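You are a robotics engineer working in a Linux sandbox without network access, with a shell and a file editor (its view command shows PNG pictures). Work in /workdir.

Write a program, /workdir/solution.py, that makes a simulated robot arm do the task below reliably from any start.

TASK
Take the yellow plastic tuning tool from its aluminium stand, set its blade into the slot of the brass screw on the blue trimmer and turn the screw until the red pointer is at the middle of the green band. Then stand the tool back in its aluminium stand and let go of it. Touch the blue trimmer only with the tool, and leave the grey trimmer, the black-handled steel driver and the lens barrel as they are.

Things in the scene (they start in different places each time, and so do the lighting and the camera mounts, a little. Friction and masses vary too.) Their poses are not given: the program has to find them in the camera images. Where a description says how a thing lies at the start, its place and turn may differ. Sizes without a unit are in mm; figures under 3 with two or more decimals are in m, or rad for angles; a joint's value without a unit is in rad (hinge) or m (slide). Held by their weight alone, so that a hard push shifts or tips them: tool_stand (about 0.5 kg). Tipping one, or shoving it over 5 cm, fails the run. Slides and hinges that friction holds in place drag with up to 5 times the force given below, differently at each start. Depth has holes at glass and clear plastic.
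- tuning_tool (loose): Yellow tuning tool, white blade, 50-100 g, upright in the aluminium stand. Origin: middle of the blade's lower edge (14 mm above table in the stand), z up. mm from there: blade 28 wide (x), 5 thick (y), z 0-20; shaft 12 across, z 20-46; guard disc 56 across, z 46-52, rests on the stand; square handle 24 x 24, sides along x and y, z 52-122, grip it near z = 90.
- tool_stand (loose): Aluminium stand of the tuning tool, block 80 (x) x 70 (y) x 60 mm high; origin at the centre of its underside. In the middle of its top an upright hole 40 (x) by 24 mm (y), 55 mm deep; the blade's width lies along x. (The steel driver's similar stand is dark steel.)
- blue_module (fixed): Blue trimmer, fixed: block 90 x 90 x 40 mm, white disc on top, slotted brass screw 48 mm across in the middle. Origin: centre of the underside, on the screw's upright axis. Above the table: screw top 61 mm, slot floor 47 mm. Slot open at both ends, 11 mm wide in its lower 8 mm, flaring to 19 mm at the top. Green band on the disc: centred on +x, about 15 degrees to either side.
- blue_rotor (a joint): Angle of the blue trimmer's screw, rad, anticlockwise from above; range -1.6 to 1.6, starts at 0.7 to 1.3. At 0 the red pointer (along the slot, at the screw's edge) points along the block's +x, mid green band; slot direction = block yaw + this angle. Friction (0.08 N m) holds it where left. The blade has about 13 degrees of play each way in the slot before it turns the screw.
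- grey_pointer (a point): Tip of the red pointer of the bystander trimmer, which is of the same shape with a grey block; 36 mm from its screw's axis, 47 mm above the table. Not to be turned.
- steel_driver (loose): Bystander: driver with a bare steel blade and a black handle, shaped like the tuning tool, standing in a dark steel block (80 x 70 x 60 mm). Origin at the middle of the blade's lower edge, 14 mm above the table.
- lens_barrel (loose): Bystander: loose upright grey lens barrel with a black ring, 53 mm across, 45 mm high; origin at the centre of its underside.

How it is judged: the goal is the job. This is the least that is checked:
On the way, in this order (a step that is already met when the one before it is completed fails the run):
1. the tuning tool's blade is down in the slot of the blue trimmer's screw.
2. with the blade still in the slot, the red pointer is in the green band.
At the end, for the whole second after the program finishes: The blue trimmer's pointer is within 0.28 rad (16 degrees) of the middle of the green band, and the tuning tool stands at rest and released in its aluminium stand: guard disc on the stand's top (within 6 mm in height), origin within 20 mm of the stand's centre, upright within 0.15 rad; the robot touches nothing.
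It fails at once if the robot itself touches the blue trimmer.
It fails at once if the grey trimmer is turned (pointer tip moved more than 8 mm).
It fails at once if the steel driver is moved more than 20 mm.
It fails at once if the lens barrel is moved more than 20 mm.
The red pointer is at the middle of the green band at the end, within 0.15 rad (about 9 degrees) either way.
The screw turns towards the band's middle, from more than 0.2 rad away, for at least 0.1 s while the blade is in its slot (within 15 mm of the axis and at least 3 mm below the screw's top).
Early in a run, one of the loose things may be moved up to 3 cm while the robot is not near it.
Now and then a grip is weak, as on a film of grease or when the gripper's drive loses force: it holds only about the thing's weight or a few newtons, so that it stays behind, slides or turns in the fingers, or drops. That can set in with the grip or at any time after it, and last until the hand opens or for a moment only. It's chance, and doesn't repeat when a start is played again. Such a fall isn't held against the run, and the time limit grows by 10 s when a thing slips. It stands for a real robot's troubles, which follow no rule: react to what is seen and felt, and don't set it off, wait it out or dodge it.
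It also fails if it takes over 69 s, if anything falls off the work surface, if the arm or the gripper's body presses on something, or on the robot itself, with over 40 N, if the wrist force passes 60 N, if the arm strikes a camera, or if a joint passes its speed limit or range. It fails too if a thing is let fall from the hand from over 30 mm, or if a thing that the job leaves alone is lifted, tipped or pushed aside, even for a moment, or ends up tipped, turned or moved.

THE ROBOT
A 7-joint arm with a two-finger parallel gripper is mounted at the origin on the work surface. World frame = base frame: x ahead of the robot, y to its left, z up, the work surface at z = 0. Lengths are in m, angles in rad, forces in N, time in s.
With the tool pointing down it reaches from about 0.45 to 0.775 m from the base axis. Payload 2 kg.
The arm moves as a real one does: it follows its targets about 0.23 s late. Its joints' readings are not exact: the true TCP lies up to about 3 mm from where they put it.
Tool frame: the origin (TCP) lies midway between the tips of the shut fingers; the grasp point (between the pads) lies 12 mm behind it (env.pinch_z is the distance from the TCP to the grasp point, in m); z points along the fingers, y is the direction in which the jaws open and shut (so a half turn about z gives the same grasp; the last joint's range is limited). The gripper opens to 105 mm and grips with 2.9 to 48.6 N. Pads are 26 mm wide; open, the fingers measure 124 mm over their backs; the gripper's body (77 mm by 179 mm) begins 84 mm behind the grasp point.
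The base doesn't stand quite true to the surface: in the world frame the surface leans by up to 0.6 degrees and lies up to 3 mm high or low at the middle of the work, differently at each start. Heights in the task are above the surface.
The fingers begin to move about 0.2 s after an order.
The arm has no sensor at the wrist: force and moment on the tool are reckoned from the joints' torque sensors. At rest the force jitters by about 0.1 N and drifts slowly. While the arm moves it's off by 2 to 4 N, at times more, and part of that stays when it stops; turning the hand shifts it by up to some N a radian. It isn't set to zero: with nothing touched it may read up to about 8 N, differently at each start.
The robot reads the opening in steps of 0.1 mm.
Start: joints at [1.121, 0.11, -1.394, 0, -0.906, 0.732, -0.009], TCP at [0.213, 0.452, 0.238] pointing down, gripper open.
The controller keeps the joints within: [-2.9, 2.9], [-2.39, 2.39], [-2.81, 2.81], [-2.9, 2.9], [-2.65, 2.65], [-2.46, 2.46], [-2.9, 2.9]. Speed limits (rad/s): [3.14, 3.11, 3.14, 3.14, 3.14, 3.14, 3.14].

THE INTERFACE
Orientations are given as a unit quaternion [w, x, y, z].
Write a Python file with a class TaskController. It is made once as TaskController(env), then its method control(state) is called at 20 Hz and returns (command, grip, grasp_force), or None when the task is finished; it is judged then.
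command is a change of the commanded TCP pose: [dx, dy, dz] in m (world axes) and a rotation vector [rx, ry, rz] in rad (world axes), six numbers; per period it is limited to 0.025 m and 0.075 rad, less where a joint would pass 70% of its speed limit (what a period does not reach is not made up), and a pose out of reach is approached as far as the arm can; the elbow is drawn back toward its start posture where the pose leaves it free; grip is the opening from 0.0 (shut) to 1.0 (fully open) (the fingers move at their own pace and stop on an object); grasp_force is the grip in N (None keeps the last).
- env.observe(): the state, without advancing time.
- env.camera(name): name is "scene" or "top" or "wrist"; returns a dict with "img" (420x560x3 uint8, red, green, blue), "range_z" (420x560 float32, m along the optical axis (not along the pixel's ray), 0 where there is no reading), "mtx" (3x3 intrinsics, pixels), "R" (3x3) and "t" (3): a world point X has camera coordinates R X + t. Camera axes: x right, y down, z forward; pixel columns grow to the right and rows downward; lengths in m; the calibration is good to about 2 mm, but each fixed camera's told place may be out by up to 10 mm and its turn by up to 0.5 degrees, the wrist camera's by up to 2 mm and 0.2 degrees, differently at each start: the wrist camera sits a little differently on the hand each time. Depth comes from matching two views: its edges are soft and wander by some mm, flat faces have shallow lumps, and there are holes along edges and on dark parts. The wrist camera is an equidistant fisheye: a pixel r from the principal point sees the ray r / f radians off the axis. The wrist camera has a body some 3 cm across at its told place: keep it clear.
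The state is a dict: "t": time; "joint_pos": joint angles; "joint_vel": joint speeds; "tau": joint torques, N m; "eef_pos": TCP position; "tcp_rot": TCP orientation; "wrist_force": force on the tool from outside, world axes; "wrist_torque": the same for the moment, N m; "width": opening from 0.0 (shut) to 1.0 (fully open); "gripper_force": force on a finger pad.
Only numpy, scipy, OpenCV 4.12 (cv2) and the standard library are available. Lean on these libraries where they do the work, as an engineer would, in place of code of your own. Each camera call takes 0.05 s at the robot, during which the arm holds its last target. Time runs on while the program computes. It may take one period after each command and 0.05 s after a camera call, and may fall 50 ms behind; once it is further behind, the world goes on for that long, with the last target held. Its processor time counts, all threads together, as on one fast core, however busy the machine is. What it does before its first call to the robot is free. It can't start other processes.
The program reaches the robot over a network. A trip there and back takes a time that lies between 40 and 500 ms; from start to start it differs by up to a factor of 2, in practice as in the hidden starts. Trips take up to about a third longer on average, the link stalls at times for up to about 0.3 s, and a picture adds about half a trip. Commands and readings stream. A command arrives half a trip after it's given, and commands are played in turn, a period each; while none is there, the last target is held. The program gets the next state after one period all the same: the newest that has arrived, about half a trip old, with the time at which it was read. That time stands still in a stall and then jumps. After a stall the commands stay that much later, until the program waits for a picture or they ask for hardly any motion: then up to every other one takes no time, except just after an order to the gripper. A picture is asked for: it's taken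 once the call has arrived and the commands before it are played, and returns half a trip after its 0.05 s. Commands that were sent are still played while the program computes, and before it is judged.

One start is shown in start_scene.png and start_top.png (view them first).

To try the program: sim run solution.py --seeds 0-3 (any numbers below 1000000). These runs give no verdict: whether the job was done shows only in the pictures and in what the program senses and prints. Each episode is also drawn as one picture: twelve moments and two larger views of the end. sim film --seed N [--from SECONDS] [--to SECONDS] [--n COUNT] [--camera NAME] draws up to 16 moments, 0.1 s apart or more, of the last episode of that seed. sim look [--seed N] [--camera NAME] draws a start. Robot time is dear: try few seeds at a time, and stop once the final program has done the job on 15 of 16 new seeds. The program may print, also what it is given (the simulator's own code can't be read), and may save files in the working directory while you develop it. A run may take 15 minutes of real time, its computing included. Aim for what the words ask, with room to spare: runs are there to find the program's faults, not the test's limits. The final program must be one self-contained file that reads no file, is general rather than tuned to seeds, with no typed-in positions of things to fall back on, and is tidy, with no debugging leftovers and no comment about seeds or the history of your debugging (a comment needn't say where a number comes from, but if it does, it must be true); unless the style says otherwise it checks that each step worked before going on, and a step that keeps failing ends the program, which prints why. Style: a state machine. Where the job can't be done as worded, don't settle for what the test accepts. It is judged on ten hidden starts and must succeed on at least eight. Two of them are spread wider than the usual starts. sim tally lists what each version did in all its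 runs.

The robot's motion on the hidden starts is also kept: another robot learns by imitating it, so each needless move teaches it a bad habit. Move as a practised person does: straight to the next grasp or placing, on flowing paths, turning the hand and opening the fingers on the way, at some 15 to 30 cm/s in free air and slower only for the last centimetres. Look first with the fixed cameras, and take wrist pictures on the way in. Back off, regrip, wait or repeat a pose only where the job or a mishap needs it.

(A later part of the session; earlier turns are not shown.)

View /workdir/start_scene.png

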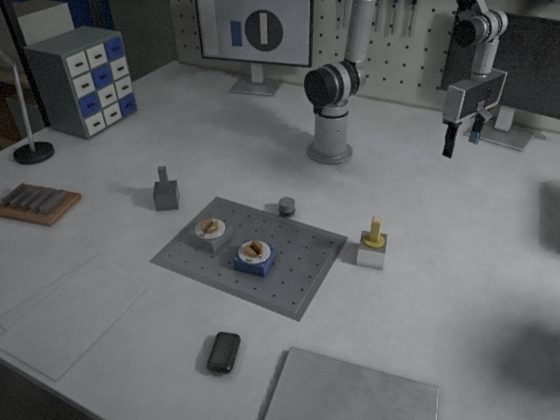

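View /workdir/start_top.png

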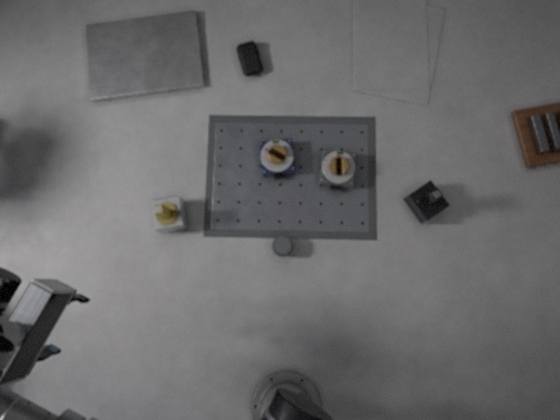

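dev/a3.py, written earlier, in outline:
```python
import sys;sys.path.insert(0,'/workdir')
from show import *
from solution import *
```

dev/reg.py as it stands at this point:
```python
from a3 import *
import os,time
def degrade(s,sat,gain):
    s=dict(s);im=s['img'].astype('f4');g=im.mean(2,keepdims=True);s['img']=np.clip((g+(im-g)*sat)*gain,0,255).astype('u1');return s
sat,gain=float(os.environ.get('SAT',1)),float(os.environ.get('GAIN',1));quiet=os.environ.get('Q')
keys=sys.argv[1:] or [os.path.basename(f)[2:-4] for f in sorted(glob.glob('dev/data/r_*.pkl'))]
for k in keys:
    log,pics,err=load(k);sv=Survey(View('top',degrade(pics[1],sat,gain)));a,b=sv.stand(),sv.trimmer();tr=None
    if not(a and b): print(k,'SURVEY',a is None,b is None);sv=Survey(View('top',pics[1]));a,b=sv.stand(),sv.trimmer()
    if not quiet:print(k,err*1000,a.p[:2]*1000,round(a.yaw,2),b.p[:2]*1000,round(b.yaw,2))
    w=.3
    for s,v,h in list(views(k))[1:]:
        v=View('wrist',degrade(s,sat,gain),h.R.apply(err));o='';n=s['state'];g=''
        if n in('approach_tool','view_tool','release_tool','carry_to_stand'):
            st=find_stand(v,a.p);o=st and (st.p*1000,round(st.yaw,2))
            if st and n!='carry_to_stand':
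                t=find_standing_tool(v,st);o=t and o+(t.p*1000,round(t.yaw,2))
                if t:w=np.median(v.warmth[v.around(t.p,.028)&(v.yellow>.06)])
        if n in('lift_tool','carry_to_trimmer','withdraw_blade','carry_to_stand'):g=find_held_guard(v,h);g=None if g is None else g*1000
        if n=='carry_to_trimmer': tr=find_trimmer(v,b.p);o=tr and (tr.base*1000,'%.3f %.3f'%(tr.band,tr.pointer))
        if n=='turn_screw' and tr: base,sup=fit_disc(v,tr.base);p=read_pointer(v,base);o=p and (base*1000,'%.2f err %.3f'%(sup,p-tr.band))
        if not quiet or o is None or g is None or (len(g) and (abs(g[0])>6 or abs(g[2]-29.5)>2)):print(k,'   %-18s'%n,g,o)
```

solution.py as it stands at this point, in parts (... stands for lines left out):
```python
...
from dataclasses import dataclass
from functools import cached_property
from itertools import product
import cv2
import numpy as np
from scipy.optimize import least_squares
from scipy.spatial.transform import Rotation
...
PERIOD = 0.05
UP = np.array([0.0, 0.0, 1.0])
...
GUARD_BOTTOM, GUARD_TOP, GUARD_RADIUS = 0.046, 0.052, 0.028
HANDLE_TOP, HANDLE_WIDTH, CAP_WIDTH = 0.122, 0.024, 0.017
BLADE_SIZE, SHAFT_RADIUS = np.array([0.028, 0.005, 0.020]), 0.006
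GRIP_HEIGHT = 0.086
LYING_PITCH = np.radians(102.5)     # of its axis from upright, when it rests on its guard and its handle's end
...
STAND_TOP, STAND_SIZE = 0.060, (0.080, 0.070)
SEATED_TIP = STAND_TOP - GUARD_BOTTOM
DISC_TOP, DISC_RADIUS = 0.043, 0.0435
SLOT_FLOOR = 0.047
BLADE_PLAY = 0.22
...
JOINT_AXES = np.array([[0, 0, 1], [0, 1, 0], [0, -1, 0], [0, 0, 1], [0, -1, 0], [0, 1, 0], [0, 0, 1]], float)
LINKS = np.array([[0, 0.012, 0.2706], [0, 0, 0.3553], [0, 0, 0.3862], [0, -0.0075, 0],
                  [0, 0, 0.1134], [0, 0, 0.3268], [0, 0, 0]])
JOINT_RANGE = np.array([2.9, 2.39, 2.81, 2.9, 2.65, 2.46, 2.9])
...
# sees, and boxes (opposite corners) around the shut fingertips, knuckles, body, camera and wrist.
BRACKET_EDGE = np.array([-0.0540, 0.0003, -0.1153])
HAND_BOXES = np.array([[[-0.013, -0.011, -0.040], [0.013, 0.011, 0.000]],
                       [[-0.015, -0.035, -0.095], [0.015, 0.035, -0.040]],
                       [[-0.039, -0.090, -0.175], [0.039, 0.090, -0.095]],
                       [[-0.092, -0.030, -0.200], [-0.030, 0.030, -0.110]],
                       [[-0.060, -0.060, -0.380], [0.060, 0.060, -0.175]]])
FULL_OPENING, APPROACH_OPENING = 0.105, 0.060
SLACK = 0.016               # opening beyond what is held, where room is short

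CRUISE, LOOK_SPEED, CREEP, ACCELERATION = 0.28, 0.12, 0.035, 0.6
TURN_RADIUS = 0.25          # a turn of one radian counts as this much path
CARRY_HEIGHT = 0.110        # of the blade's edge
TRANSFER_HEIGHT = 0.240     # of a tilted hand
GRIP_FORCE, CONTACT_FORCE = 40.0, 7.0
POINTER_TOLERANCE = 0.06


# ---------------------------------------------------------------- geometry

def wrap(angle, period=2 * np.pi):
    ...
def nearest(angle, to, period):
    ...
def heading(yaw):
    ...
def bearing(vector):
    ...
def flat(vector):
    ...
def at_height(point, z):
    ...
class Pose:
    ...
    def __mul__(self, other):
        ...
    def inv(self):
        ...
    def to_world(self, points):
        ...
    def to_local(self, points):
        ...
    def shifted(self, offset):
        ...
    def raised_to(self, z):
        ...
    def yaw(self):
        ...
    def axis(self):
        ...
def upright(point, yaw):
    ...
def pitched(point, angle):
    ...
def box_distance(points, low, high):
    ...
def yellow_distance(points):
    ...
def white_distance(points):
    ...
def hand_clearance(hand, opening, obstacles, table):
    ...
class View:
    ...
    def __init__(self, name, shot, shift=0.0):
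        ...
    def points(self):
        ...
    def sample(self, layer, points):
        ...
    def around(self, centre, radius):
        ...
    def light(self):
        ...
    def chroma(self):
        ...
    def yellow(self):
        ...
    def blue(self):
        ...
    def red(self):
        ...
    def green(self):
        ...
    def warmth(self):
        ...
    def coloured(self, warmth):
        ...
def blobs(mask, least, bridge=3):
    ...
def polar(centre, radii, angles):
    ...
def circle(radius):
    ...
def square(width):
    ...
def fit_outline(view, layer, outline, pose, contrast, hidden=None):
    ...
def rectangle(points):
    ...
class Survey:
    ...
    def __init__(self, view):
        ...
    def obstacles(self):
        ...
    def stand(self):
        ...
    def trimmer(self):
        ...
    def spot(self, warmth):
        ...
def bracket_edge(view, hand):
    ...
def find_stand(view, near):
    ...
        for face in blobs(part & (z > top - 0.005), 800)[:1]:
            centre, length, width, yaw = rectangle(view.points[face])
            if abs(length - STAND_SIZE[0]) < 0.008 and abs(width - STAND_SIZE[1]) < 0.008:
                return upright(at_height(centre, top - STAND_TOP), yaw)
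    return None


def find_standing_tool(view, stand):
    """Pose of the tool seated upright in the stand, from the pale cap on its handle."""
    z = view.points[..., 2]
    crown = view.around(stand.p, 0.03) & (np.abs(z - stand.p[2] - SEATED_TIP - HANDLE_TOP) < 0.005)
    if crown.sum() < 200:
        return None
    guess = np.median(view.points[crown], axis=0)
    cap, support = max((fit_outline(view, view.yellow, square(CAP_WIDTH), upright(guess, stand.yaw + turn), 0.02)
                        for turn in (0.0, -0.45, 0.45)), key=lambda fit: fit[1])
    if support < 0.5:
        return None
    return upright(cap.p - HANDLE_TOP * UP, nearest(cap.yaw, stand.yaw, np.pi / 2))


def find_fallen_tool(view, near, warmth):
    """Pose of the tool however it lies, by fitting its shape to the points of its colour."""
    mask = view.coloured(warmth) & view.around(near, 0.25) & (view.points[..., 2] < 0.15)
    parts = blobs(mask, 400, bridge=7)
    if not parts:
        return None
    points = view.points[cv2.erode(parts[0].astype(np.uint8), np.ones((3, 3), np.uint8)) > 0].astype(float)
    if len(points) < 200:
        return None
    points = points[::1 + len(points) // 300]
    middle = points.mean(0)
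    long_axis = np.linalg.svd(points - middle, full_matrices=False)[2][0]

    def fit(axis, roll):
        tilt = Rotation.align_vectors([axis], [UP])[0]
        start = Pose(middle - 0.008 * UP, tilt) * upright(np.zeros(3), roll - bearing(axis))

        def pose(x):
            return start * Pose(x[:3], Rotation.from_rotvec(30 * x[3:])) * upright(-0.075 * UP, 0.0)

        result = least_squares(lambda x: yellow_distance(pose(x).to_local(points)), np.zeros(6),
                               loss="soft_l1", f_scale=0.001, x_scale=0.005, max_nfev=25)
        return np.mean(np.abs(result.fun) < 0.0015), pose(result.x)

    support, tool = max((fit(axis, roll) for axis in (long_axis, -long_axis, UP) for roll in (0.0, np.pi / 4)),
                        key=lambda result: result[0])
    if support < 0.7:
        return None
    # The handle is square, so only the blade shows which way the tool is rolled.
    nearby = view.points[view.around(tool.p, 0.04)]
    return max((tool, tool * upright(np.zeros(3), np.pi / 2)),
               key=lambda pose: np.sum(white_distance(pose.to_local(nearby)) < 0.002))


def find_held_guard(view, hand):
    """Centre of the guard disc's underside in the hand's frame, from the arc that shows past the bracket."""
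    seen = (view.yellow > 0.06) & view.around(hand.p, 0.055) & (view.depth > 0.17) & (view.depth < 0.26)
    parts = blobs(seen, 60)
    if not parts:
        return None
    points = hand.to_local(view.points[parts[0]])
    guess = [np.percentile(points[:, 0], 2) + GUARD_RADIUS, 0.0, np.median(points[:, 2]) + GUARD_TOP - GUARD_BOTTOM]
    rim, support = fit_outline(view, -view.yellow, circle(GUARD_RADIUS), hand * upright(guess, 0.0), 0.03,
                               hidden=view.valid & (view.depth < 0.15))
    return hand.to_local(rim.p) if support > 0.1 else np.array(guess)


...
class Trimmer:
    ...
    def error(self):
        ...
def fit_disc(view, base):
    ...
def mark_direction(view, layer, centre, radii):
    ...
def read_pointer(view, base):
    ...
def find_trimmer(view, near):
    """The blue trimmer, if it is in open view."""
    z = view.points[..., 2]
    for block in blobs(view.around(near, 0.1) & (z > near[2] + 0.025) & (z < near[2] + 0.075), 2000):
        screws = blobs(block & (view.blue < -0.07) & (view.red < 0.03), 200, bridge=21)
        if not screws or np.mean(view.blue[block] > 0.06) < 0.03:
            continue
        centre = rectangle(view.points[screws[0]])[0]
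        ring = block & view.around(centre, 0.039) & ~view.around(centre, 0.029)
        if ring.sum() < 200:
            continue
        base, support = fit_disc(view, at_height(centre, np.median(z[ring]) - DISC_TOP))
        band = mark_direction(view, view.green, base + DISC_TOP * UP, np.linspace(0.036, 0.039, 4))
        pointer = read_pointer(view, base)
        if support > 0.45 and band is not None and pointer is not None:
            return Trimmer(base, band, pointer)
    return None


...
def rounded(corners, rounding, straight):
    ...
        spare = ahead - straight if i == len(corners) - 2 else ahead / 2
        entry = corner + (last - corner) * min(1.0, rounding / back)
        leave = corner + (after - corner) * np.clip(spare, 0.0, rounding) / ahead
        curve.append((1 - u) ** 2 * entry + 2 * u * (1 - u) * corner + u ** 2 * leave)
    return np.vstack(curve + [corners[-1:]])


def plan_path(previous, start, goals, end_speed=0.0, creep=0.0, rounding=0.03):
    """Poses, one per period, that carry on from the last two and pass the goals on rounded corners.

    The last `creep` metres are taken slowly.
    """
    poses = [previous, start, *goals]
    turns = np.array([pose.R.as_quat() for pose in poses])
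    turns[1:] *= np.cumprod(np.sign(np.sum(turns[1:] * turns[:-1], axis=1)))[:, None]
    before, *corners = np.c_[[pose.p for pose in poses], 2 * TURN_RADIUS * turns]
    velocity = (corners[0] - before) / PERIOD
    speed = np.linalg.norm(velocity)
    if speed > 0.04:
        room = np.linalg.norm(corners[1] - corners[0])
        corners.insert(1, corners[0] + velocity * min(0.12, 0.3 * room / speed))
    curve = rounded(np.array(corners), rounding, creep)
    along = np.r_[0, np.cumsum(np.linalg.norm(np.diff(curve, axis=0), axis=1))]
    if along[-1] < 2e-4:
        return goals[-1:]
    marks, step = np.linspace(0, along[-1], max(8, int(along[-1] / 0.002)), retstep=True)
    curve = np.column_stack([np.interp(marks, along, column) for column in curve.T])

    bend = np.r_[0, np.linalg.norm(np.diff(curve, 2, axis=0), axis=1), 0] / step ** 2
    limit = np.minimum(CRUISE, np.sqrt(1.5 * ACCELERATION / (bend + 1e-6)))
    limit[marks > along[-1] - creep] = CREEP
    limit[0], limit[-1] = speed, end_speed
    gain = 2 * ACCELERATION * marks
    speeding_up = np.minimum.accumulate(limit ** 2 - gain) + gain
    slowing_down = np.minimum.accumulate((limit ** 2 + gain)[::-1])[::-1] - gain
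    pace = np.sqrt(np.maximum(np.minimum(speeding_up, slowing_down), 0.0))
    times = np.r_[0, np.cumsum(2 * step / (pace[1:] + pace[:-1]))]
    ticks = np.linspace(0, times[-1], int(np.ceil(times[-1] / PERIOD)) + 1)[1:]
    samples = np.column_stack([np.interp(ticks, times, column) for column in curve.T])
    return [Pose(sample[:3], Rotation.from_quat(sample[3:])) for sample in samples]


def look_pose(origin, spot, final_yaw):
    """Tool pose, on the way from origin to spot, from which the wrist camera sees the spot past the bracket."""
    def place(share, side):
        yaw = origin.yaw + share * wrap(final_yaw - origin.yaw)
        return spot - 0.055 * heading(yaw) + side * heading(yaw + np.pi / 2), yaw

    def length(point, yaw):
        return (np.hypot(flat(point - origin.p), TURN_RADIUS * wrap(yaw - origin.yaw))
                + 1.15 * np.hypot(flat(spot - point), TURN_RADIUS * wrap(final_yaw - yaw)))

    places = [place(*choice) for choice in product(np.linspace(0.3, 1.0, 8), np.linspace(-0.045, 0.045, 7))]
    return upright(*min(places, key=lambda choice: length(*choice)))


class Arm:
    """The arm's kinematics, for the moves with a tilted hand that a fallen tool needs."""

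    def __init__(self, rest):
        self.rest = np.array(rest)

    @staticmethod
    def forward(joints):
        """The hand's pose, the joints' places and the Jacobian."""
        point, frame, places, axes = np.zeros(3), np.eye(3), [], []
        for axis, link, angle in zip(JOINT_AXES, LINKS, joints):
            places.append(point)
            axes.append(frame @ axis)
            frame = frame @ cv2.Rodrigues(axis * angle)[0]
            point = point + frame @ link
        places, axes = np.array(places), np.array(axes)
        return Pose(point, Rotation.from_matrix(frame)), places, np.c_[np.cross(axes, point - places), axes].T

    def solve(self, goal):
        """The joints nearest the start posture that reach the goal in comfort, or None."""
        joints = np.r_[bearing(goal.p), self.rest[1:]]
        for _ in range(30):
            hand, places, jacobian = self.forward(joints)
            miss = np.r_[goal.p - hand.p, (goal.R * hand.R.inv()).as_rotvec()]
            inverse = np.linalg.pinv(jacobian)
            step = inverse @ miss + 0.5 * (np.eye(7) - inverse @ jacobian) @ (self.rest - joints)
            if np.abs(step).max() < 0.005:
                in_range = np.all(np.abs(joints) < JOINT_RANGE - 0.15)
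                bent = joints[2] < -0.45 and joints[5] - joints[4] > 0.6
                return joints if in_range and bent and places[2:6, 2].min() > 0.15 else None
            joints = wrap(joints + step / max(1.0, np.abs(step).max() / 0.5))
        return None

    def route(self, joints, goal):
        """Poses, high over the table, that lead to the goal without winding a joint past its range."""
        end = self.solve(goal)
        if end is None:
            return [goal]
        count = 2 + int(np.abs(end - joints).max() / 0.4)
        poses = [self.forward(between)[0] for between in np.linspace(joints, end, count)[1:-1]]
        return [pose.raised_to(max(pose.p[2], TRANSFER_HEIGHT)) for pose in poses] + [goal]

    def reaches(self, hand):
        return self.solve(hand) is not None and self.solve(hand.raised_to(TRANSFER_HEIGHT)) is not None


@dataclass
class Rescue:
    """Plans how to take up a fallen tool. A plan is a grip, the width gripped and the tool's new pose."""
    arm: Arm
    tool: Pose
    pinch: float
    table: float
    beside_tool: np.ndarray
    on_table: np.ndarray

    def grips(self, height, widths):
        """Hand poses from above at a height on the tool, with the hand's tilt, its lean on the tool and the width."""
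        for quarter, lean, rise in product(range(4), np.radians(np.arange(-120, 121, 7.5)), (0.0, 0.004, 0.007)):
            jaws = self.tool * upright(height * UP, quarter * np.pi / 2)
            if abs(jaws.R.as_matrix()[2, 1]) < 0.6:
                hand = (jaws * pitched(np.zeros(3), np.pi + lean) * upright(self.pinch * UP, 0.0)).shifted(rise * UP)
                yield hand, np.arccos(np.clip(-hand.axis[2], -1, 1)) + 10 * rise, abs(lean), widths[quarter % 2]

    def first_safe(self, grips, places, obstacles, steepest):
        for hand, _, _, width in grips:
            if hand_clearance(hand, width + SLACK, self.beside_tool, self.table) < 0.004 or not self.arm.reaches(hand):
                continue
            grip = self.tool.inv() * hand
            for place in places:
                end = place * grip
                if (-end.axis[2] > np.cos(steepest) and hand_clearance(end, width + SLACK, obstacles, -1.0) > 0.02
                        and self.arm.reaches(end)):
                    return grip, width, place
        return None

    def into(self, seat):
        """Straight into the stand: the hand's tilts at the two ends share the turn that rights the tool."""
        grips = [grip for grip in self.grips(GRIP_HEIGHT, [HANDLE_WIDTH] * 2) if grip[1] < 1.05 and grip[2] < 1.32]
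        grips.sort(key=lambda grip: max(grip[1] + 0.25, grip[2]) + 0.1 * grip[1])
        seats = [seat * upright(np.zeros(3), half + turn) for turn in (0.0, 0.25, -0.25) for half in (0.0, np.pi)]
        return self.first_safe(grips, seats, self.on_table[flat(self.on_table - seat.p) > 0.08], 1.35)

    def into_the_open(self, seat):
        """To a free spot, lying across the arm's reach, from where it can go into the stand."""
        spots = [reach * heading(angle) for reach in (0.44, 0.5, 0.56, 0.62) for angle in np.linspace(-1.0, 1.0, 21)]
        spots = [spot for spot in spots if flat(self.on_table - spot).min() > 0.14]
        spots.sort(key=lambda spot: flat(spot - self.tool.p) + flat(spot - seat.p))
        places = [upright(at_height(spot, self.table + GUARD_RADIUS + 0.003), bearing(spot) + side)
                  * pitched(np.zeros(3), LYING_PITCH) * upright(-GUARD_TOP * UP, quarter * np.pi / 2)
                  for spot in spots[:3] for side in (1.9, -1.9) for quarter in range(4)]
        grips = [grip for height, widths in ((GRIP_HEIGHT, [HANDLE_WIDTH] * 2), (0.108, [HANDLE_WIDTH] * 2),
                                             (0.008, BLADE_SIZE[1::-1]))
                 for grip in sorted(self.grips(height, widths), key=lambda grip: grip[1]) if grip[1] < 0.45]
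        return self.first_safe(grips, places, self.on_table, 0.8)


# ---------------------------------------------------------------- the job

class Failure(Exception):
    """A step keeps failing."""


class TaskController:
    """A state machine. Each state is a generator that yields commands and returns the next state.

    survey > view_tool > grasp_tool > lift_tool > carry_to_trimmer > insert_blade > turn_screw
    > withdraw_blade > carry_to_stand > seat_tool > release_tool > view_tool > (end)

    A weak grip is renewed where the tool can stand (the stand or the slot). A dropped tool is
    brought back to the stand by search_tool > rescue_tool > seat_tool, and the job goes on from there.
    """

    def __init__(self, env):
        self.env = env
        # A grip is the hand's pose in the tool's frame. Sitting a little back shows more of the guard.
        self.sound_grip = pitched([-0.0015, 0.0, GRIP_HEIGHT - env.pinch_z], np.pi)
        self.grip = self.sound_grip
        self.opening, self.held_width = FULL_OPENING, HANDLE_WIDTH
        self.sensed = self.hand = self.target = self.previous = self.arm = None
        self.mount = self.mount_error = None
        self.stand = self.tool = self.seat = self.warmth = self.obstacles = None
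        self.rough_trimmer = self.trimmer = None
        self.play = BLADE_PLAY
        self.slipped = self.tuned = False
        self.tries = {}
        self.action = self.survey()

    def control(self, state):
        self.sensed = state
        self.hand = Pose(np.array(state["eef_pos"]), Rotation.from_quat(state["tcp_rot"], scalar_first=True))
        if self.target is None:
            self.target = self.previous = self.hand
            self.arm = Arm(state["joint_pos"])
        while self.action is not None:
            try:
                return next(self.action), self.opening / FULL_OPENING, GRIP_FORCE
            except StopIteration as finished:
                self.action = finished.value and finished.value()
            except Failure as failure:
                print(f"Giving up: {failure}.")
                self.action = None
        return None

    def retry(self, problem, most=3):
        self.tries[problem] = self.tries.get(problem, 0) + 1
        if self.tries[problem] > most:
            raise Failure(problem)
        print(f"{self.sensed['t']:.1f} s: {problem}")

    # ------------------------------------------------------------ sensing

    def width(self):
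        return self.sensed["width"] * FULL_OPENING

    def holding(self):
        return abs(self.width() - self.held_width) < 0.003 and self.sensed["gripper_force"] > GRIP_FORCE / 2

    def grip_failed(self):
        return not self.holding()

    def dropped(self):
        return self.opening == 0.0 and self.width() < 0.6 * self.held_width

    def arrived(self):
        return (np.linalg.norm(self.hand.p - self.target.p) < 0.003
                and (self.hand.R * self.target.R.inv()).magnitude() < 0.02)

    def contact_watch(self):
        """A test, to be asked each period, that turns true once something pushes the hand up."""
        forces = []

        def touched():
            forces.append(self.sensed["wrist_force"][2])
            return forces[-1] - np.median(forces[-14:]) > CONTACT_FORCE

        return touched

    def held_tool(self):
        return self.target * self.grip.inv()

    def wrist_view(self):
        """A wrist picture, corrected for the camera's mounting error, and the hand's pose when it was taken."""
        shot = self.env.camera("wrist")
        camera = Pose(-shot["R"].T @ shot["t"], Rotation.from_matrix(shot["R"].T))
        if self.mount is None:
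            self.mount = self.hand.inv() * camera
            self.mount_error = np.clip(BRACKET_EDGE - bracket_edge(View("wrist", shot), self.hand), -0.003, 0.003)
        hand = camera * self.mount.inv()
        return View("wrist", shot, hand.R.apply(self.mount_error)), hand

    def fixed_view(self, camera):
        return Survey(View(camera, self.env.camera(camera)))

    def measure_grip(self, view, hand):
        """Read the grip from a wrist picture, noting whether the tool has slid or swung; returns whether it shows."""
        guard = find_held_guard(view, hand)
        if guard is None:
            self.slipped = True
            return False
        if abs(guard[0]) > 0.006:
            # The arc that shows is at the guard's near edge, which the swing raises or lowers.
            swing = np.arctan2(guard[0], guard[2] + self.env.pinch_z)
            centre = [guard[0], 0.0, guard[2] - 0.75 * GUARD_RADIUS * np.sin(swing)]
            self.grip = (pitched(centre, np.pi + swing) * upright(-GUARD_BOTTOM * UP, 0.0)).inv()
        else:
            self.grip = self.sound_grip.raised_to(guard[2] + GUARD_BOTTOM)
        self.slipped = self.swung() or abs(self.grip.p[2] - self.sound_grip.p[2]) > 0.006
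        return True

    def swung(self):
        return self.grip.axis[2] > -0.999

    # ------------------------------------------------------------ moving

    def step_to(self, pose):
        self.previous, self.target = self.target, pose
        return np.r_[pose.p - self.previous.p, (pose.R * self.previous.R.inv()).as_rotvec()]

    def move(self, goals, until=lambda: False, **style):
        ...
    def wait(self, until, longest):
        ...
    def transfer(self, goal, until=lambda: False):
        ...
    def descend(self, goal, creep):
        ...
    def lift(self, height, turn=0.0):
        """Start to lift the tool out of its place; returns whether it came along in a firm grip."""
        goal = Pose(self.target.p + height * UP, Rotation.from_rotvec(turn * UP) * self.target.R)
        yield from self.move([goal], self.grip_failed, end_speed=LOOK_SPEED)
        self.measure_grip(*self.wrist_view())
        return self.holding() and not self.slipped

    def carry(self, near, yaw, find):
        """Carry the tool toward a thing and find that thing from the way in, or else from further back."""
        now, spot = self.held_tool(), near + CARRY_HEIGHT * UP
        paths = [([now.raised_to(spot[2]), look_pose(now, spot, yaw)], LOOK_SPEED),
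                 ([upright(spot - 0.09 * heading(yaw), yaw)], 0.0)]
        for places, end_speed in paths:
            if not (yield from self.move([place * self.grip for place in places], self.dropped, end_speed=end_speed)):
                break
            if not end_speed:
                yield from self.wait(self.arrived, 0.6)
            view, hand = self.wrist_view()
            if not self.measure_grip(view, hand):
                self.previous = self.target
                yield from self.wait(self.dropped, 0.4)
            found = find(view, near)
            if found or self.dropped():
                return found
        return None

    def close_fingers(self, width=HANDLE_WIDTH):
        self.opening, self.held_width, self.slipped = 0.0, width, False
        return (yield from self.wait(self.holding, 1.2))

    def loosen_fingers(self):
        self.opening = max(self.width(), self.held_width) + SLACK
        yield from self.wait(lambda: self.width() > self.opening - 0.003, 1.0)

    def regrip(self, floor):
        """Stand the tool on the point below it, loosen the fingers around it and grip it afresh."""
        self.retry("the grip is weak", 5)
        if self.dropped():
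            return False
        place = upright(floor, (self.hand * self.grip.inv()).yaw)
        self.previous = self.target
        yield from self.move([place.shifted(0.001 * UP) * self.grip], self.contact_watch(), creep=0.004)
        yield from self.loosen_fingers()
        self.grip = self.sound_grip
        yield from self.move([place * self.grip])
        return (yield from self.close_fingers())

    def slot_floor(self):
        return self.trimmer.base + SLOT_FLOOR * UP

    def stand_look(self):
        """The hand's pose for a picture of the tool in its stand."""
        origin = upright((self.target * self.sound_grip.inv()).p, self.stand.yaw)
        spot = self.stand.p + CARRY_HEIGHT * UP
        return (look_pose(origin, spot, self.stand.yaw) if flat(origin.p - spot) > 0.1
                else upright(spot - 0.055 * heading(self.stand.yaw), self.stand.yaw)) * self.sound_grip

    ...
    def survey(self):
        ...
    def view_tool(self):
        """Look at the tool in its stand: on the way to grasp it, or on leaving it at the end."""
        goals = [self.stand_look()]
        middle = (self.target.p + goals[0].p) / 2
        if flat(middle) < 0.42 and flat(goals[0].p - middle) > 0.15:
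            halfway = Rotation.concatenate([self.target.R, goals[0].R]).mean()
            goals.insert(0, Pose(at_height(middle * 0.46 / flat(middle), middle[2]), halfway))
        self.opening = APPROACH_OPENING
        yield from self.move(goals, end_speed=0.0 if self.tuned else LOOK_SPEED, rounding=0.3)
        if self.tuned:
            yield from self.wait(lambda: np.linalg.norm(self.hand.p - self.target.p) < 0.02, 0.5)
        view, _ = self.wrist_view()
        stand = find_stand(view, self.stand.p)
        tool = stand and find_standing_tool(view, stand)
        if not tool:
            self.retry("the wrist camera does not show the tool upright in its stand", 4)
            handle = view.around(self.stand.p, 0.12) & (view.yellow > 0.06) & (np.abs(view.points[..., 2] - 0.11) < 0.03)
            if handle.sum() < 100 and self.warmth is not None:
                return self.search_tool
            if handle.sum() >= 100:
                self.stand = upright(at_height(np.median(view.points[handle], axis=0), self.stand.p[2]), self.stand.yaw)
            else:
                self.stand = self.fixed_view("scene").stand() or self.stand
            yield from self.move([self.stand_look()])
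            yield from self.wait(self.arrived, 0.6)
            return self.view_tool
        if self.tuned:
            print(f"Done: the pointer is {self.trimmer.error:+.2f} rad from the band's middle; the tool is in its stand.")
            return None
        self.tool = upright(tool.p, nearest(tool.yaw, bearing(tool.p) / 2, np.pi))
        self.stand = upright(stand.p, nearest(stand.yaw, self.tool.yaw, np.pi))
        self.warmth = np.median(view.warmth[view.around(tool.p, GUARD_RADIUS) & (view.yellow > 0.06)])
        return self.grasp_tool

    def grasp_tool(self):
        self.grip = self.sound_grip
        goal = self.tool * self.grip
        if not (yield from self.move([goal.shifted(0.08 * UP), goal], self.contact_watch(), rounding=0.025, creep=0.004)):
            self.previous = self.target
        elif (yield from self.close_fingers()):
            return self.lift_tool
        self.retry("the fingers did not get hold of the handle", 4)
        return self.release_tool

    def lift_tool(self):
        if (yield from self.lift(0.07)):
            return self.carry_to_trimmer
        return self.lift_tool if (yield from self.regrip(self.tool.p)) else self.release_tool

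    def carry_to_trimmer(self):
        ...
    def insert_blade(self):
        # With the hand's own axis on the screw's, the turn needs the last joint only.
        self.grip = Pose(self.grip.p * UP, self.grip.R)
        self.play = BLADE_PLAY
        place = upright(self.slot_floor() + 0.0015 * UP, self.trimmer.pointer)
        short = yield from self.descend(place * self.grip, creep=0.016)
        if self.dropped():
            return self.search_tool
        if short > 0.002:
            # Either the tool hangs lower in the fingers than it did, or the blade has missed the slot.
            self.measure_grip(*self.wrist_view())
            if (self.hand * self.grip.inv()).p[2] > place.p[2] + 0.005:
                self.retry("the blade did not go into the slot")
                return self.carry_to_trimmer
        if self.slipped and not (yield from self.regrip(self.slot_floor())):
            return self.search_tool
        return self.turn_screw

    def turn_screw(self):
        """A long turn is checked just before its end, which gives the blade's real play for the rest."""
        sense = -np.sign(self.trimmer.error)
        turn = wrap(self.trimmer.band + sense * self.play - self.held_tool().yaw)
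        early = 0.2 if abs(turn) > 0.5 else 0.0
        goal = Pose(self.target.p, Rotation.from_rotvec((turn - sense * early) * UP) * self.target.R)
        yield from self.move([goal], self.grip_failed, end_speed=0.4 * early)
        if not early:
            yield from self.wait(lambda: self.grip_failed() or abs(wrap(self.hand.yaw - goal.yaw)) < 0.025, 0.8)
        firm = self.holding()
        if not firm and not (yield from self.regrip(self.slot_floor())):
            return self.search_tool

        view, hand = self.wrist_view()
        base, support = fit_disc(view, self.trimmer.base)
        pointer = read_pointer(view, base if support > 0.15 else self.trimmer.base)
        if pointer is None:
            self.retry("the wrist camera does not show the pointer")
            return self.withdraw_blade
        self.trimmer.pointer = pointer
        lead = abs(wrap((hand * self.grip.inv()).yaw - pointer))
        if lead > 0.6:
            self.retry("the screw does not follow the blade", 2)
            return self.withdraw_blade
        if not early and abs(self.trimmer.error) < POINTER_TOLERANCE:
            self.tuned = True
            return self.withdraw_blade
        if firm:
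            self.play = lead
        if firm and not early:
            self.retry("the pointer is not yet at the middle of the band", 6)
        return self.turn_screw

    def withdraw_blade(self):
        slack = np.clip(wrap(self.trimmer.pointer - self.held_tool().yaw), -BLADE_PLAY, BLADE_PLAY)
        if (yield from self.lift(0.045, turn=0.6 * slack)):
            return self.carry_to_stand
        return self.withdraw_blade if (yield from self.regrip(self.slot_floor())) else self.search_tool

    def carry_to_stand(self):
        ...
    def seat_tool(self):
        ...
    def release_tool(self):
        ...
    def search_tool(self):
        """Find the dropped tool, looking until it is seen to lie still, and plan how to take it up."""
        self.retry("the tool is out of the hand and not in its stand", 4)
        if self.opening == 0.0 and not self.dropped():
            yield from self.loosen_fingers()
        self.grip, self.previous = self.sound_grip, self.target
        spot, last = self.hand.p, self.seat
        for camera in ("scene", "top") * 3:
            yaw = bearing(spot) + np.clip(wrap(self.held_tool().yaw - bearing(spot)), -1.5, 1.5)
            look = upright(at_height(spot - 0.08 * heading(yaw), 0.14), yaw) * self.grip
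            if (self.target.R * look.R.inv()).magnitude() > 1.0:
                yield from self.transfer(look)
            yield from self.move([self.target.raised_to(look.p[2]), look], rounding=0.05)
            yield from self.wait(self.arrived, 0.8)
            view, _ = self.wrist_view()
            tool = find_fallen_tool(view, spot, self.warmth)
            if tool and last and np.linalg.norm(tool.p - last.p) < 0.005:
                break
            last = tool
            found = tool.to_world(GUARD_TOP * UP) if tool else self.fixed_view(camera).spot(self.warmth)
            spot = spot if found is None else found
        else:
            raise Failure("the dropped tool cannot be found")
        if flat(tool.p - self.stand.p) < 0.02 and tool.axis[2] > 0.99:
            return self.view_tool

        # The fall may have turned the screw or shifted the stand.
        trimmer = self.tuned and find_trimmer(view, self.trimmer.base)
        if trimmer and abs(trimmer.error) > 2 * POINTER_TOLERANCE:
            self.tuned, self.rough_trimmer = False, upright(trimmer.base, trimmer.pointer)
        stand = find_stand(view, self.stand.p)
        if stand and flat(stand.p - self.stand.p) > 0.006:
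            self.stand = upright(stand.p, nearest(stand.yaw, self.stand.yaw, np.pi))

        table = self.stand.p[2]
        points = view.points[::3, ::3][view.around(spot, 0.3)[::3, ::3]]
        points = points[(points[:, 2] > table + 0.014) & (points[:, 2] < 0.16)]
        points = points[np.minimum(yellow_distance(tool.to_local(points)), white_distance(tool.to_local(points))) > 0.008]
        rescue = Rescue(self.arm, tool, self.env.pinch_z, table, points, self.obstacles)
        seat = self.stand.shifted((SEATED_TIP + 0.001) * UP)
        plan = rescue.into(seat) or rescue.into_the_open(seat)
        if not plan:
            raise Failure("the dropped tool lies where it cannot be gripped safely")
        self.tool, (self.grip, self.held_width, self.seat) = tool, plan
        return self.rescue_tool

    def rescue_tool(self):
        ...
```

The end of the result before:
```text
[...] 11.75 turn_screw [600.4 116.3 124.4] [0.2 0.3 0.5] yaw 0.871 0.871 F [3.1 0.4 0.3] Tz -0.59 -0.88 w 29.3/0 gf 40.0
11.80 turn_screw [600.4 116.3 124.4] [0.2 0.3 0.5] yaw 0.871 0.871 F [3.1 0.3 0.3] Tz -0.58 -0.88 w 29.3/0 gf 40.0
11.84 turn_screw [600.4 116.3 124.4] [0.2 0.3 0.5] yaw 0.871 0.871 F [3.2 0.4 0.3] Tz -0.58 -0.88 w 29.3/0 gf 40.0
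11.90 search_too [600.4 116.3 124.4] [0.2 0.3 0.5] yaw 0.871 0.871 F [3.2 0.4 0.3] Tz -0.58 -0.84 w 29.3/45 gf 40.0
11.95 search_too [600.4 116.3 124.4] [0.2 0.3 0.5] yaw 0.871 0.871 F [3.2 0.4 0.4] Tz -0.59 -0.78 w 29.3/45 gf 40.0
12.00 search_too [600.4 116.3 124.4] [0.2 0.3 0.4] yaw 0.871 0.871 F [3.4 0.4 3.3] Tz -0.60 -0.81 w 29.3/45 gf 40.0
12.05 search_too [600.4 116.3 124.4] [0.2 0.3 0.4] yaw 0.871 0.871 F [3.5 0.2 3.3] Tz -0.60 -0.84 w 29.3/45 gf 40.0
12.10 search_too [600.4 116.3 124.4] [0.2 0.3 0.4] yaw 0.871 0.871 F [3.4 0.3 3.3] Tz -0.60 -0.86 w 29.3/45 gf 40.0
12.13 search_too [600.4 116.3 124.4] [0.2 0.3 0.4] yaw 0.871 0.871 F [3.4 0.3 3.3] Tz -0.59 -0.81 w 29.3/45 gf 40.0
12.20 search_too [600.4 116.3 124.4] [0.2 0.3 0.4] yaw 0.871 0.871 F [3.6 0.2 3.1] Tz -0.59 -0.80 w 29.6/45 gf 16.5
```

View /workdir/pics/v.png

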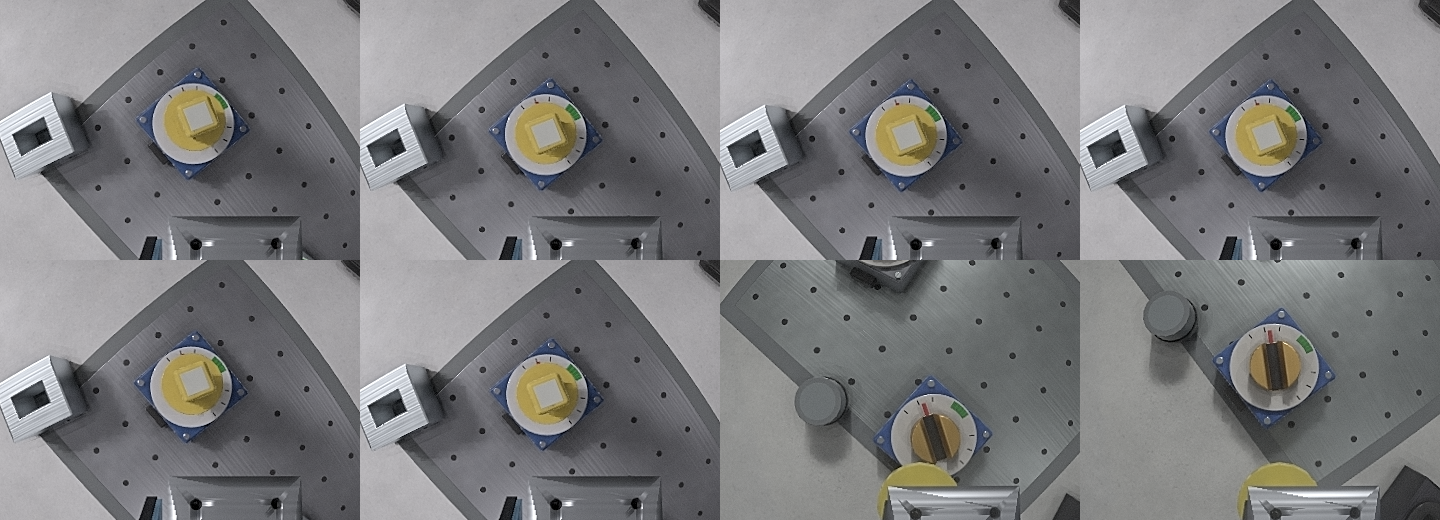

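```bash
cd /workdir; python3 - <<'E'
s=open('solution.py').read()
def rep(a,b):
    global s
    assert a in s,a
    s=s.replace(a,b)
def between(a,b,new):
    global s
    i=s.index(a);j=s.index(b,i) if b else len(s)
    s=s[:i]+new+s[j:]
rep("CRUISE, LOOK_SPEED, CREEP, ACCELERATION = 0.28, 0.12, 0.035, 0.6","CRUISE, LOOK_SPEED, DRAW_SPEED, CREEP, ACCELERATION = 0.28, 0.12, 0.08, 0.035, 0.6")
rep("TRANSFER_HEIGHT = 0.240 ","LOOK_BACK = 0.062           # how far behind a thing the hand is when the wrist camera looks at it\nTRANSFER_HEIGHT = 0.240 ")
rep("0.055 * heading(","LOOK_BACK * heading(")
rep("spot - 0.09 * heading(yaw)","spot - 1.5 * LOOK_BACK * heading(yaw)")
rep("end_speed=0.0, creep=0.0, rounding=0.03):","cruise=CRUISE, end_speed=0.0, creep=0.0, rounding=0.03):")
rep("limit = np.minimum(CRUISE,","limit = np.minimum(cruise,")
between("def find_standing_tool","def find_fallen_tool",'''def find_standing_tool(view, near):
    """Pose of the tool if it stands upright close to a given pose, from the pale cap on its handle."""
    crown = view.around(near.p, 0.03) & (np.abs(view.points[..., 2] - near.p[2] - HANDLE_TOP) < 0.005)
    if crown.sum() < 200:
        return None
    guess = np.median(view.points[crown], axis=0)
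    cap, support = max((fit_outline(view, view.yellow, square(CAP_WIDTH), upright(guess, near.yaw + turn), 0.02)
                        for turn in (0.0, -0.45, 0.45)), key=lambda fit: fit[1])
    if support < 0.5:
        return None
    return upright(cap.p - HANDLE_TOP * UP, nearest(cap.yaw, near.yaw, np.pi / 2))


''')
rep("find_standing_tool(view, stand)","find_standing_tool(view, stand.shifted(SEATED_TIP * UP))")
rep('''    points = view.points[cv2.erode(parts[0].astype(np.uint8), np.ones((3, 3), np.uint8)) > 0].astype(float)
''','''    smooth = cv2.morphologyEx(view.depth, cv2.MORPH_GRADIENT, np.ones((3, 3), np.uint8)) < 0.008
    points = view.points[parts[0] & smooth].astype(float)
''')
rep('''    for block in blobs(view.around(near, 0.1) & (z > near[2] + 0.025) & (z < near[2] + 0.075), 2000):''',
'''    clear = cv2.dilate((view.valid & (z > near[2] + 0.09)).astype(np.uint8), np.ones((9, 9), np.uint8)) == 0
    for block in blobs(view.around(near, 0.1) & clear & (z > near[2] + 0.025), 2000):''')
rep("    return hand.to_local(rim.p) if support > 0.1 else np.array(guess)","    return (hand.to_local(rim.p) if support > 0.1 else np.array(guess)) - [GUARD_ARC_BIAS, 0.0, 0.0]")
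rep("FULL_OPENING, APPROACH_OPENING = ","GUARD_ARC_BIAS = 0.002      # how much further back the held guard's arc reads than the handle's cap\nFULL_OPENING, APPROACH_OPENING = ")
rep("        self.play = BLADE_PLAY\n        self.slipped","        self.play, self.grip_offset = BLADE_PLAY, None\n        self.slipped")
between("        if abs(guard[0]) > 0.006:","    # ------------------------------------------------------------ moving",'''        # An offset in a fresh grip is a shift along the pads; what comes later is a swing about them.
        if self.grip_offset is None:
            self.grip_offset = np.clip(guard[0], -0.008, 0.005)
        swing = np.arctan2(guard[0] - self.grip_offset, guard[2] + self.env.pinch_z)
        # The arc that shows is at the guard's near edge, which the swing raises or lowers.
        centre = [guard[0], 0.0, guard[2] - 0.75 * GUARD_RADIUS * np.sin(swing)]
        self.grip = (pitched(centre, np.pi + swing) * upright(-GUARD_BOTTOM * UP, 0.0)).inv()
        self.slipped = self.swung() or abs(self.grip.p[2] - self.sound_grip.p[2]) > 0.006
        return True

    def swung(self):
        return self.grip.axis[2] > -np.cos(0.08)

    def twist(self):
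        """How far the square handle is turned between the fingers, from their opening."""
        return np.arcsin(np.clip(self.width() / HANDLE_WIDTH, 1.0, np.sqrt(2)) / np.sqrt(2)) - np.pi / 4

''')
between("    def lift(","    def carry(",'''    def lift(self, turn=0.0):
        """Start to draw the tool out of its place; returns whether it came along in a firm grip."""
        goal = Pose(self.target.p + 0.038 * UP, Rotation.from_rotvec(turn * UP) * self.target.R)
        yield from self.move([goal], self.grip_failed, cruise=DRAW_SPEED * np.hypot(1.0, TURN_RADIUS * turn / 0.038),
                             end_speed=DRAW_SPEED)
        self.measure_grip(*self.wrist_view())
        if self.slipped:
            # The tool may go on sliding for as long as the hand rises.
            yield from self.wait(self.arrived, 0.6)
            self.measure_grip(*self.wrist_view())
            return False
        return self.holding()

''')
rep("self.lift(0.07)","self.lift()")
rep("self.lift(0.045, turn=0.6 * slack)","self.lift(turn=0.6 * slack)")
rep("self.opening, self.held_width, self.slipped = 0.0, width, False","self.opening, self.held_width, self.grip_offset, self.slipped = 0.0, width, None, False")
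between("    def regrip(","    def slot_floor",'''    def regrip(self, floor, lag=1.0):
        """Stand the tool on the point below it, loosen the fingers around it and grip it afresh.

        A handle that has turned in the fingers is first sought on the side that `lag` gives.
        """
        self.retry("the grip is weak", 5)
        yaw, twist, touched = (self.hand * self.grip.inv()).yaw, np.pi, self.contact_watch()
        self.previous = self.target
        yield from self.move([upright(floor + 0.001 * UP, yaw) * self.grip], lambda: self.dropped() or touched(),
                             creep=0.004)
        for _ in range(3):
            if self.twist() > 0.03:
                yield from self.wait(self.arrived, 0.6)
            if self.dropped():
                break
            lag, twist = (lag if self.twist() < twist else -lag), self.twist()
            yaw += lag * twist
            yield from self.loosen_fingers()
            self.grip = self.sound_grip
            yield from self.move([upright(floor, yaw) * self.grip])
            if (yield from self.close_fingers()):
                return True
        return False

''')
rep("self.grip = Pose(self.grip.p * UP, self.grip.R)","self.grip = Pose(self.grip.p * UP, self.sound_grip.R)")
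rep("if not firm and not (yield from self.regrip(self.slot_floor())):","if not firm and not (yield from self.regrip(self.slot_floor(), lag=-sense)):")
rep('''        view, hand = self.wrist_view()
        base, support = fit_disc''','''        view, hand = self.wrist_view()
        if self.grip_offset is None:
            self.measure_grip(view, hand)
        base, support = fit_disc''')
rep('''        elif (yield from self.close_fingers()):
            return self.lift_tool''','''        elif (yield from self.close_fingers()):
            return self.lift_tool if flat(self.tool.p - self.stand.p) < 0.03 else self.turn_screw''')
rep('''        self.grip, self.previous = self.sound_grip, self.target
        spot, last = self.hand.p, self.seat
''','''        self.grip, self.previous = self.sound_grip, self.target
        spot, last, last_yaw = self.hand.p, self.seat, self.held_tool().yaw
''')
rep('''            tool = find_fallen_tool(view, spot, self.warmth)
''','''            self.tool = self.trimmer and find_standing_tool(view, upright(self.slot_floor(), last_yaw))
            if self.tool:
                return self.grasp_tool
            tool = find_fallen_tool(view, spot, self.warmth)
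''')
rep('''        self.grip = self.sound_grip
        goal = self.tool * self.grip
''','''        self.opening, self.grip = APPROACH_OPENING, self.sound_grip
        goal = self.tool * self.grip
''')
open('solution.py','w').write(s)
E
sed -i 's/find_standing_tool(v,st)/find_standing_tool(v,st.shifted(.014*UP))/' dev/reg.py
sed -i 's/abs(g\[0\])>6/abs(g[0]+1)>4/' dev/reg.py
Q=1 python3 dev/reg.py | grep -v ' lift_tool'; cat > dev/a10.py <<'E'
from a3 import *
import os,solution as S
for k in [os.path.basename(f)[2:-4] for f in sorted(glob.glob('dev/data/r_216*.pkl'))]+['215980748','215989410']:
    V=list(views(k));s,v,h=V[1];sv=Survey(View('top',load(k)[1][1]));w=np.median(v.warmth[v.around(sv.stand().p,.03)&(v.yellow>.06)])
    for s,v,h in V:
        if s['state']=='search_tool':
            t=find_fallen_tool(v,h.p,w);print(k,t and (t.p*1000,t.axis*100,t.R.as_matrix()[:,0]*100), k=='216270262' and find_standing_tool(v,upright([.6013,.1174,.0499],.87)).yaw)
E
python3 dev/a10.py
```

```text
215787089    carry_to_trimmer   [-1.1  0.3 27.4] (array([605.9,  30.5,   2.4]), '-0.279 0.530')
215980748    carry_to_trimmer   None (array([ 478.5, -139.5,   -1.2]), '-0.044 0.970')
216003703    carry_to_trimmer   [-2.   0.5 35.3] (array([585.4, 118.7,   1.3]), '0.059 1.162')
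216014009    carry_to_trimmer   None None
216196139    carry_to_stand     None None
216203457    carry_to_trimmer   [-0.8  4.1 78.4] (array([477.6, -90.4,   3.2]), '-0.302 0.530')
216275883    withdraw_blade     [-6.   0.9 29.4] 
216275883    carry_to_stand     [-6.1  0.8 29.1] (array([ 474.3, -411. ,   -7.6]), 0.05)
216321019    view_tool           None
216003703 (array([ 469.8, -106.2,   38.7]), array([ 24.5,  94.4, -22.1]), array([ 96.4, -26.2,  -4.9])) False
216003703 (array([ 467.2, -105.2,   38.3]), array([ 27.8,  93.6, -21.7]), array([ 95.7, -29. ,  -2.3])) False
216014009 (array([ 470.3, -299.9,    8.6]), array([-2.9, 92.8, 37.2]), array([99.9,  4.1, -2.3])) False
216014009 (array([ 469.1, -299.5,    8.3]), array([ 0.6, 92.9, 37. ]), array([100. ,  -0.2,  -1.2])) False
216196139 (array([465.1, 302.9,   5.2]), array([-83.6, -51. ,  20. ]), array([ -4.4, -30.1, -95.2])) False
216196139 (array([333.3, 208.2,  41. ]), array([ 77. ,  59.4, -23. ]), array([-18.3, -14. , -97.3])) False
216196139 (array([334. , 203.8,  41.4]), array([ 76.9,  59.5, -23.2]), array([-20.6, -11.3, -97.2])) False
216200180 (array([480.7, 246.1,  37.5]), array([ 37.3, -90.3, -21.3]), array([  5.3, -20.9,  97.6])) False
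216200180 (array([481.6, 247.8,  36.6]), array([ 36.3, -91. , -20.1]), array([  6.2, -19.2,  97.9])) False
216203457 None False
216203457 (array([ 117.6, -241.7,   39.3]), array([ 96.6,  13.1, -22.2]), array([-13.3,  99.1,   0.6])) False
216203457 (array([ 116. , -239.4,   39.4]), array([ 97.2,   7.2, -22.3]), array([-6.8, 99.7,  2.3])) False
216211127 None False
216211127 (array([ 505.7, -248.5,   34.7]), array([-17.2, -96.2, -21. ]), array([-98.5,  17.4,   1.2])) False
216211127 (array([ 504.5, -244.1,   35.9]), array([-11.8, -97. , -21.4]), array([-99.3,  11.8,   1. ])) False
216270262 None 1.2382297782793867
216270262 None 1.2448779832794892
216270262 None 1.2429993262411352
216270262 None 1.2435166075031558
216270262 None 1.2476240330347723
216270262 None 1.2456686446925342
216321019 (array([ 484.5, -198.1,   36.3]), array([-15.8, -96.1, -22.7]), array([-98.7,  16.2,   0.2])) False
216321019 (array([ 489.9, -193. ,   38.3]), array([-20.5, -95. , -23.4]), array([-97.6,  21.5,  -1.8])) False
216321019 (array([ 372.3, -259.9,   36.4]), array([ 19.6,  95.5, -22.2]), array([ 97.8, -20.5,  -2.1])) False
215980748 (array([413.5, -40.2,  36. ]), array([  3. , -97.4, -22.3]), array([-99.9,  -2.5,  -2.7])) False
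215980748 (array([416.8, -39.1,  36.5]), array([  0.9, -97.4, -22.8]), array([-100. ,   -1.5,    2.2])) False
215989410 (array([606.7, 187.3,  34.9]), array([-60.5,  76.8, -21.1]), array([78.4, 62.1,  1.6])) False
215989410 (array([605.1, 185.6,  35.7]), array([-57.6,  78.8, -21.8]), array([-81.3, -57.9,   5.4])) False
```

```bash
cd /workdir; cat > dev/a11.py <<'E'
from a3 import *
import os
src=open('solution.py').read()
a=src.index("    smooth = cv2.morph");b=src.index("    if len(points) < 200:\n        return None\n    points = points[::1")
D=[]
for k in ['216003703','216014009','216196139','216200180','216203457','216211127','216321019','215980748','215989410']:
    V=list(views(k));s,v,h=V[1];sv=Survey(View('top',load(k)[1][1]));w=np.median(v.warmth[v.around(sv.stand().p,.03)&(v.yellow>.06)])
    X=[x for x in V if x[0]['state']=='search_tool'];D.append((w,X[:2] if k=='216321019' else X[-2:]))
for name,code,n in [('erode',"    points = view.points[cv2.erode(parts[0].astype(np.uint8), np.ones((3, 3), np.uint8)) > 0].astype(float)\n",300),('erode',"    points = view.points[cv2.erode(parts[0].astype(np.uint8), np.ones((3, 3), np.uint8)) > 0].astype(float)\n",700),('all',"    points = view.points[parts[0]].astype(float)\n",300),('all',"    points = view.points[parts[0]].astype(float)\n",700)]:
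    g={'__name__':'__main__'};exec((src[:a]+code+src[b:]).replace('len(points) // 300','len(points) // %d'%n).replace('    if support < 0.7:\n','    SUP.append(support)\n    if support < 0.4:\n'),g);g['SUP']=[];o=[]
    for w,X in D:
        T=[g['find_fallen_tool'](v,h.p,w) for s,v,h in X];o.append(np.linalg.norm(T[0].p-T[1].p)*1000)
    print(name,n,np.array(o),(np.array(g['SUP'])*100).round())
E
python3 dev/a11.py
```

```text
erode 300 [1.4 0.9 1.6 2.6 2.9 0.4 1.2 4.  3.9] [93. 92. 95. 91. 88. 92. 93. 89. 89. 90. 89. 90. 89. 88. 94. 88. 89. 91.]
erode 700 [1.9 1.8 1.  3.5 1.7 0.5 2.5 5.4 2.3] [91. 90. 93. 93. 86. 90. 90. 87. 85. 88. 89. 89. 89. 89. 92. 89. 88. 91.]
all 300 [2.6 2.6 0.6 2.1 0.9 0.5 1.7 5.4 1.6] [86. 82. 90. 86. 87. 87. 88. 86. 80. 83. 82. 86. 86. 84. 87. 89. 82. 86.]
all 700 [1.3 2.1 1.  2.6 1.7 0.5 2.8 4.7 1.4] [84. 84. 88. 88. 86. 88. 87. 85. 83. 83. 84. 85. 87. 83. 86. 82. 78. 82.]
```

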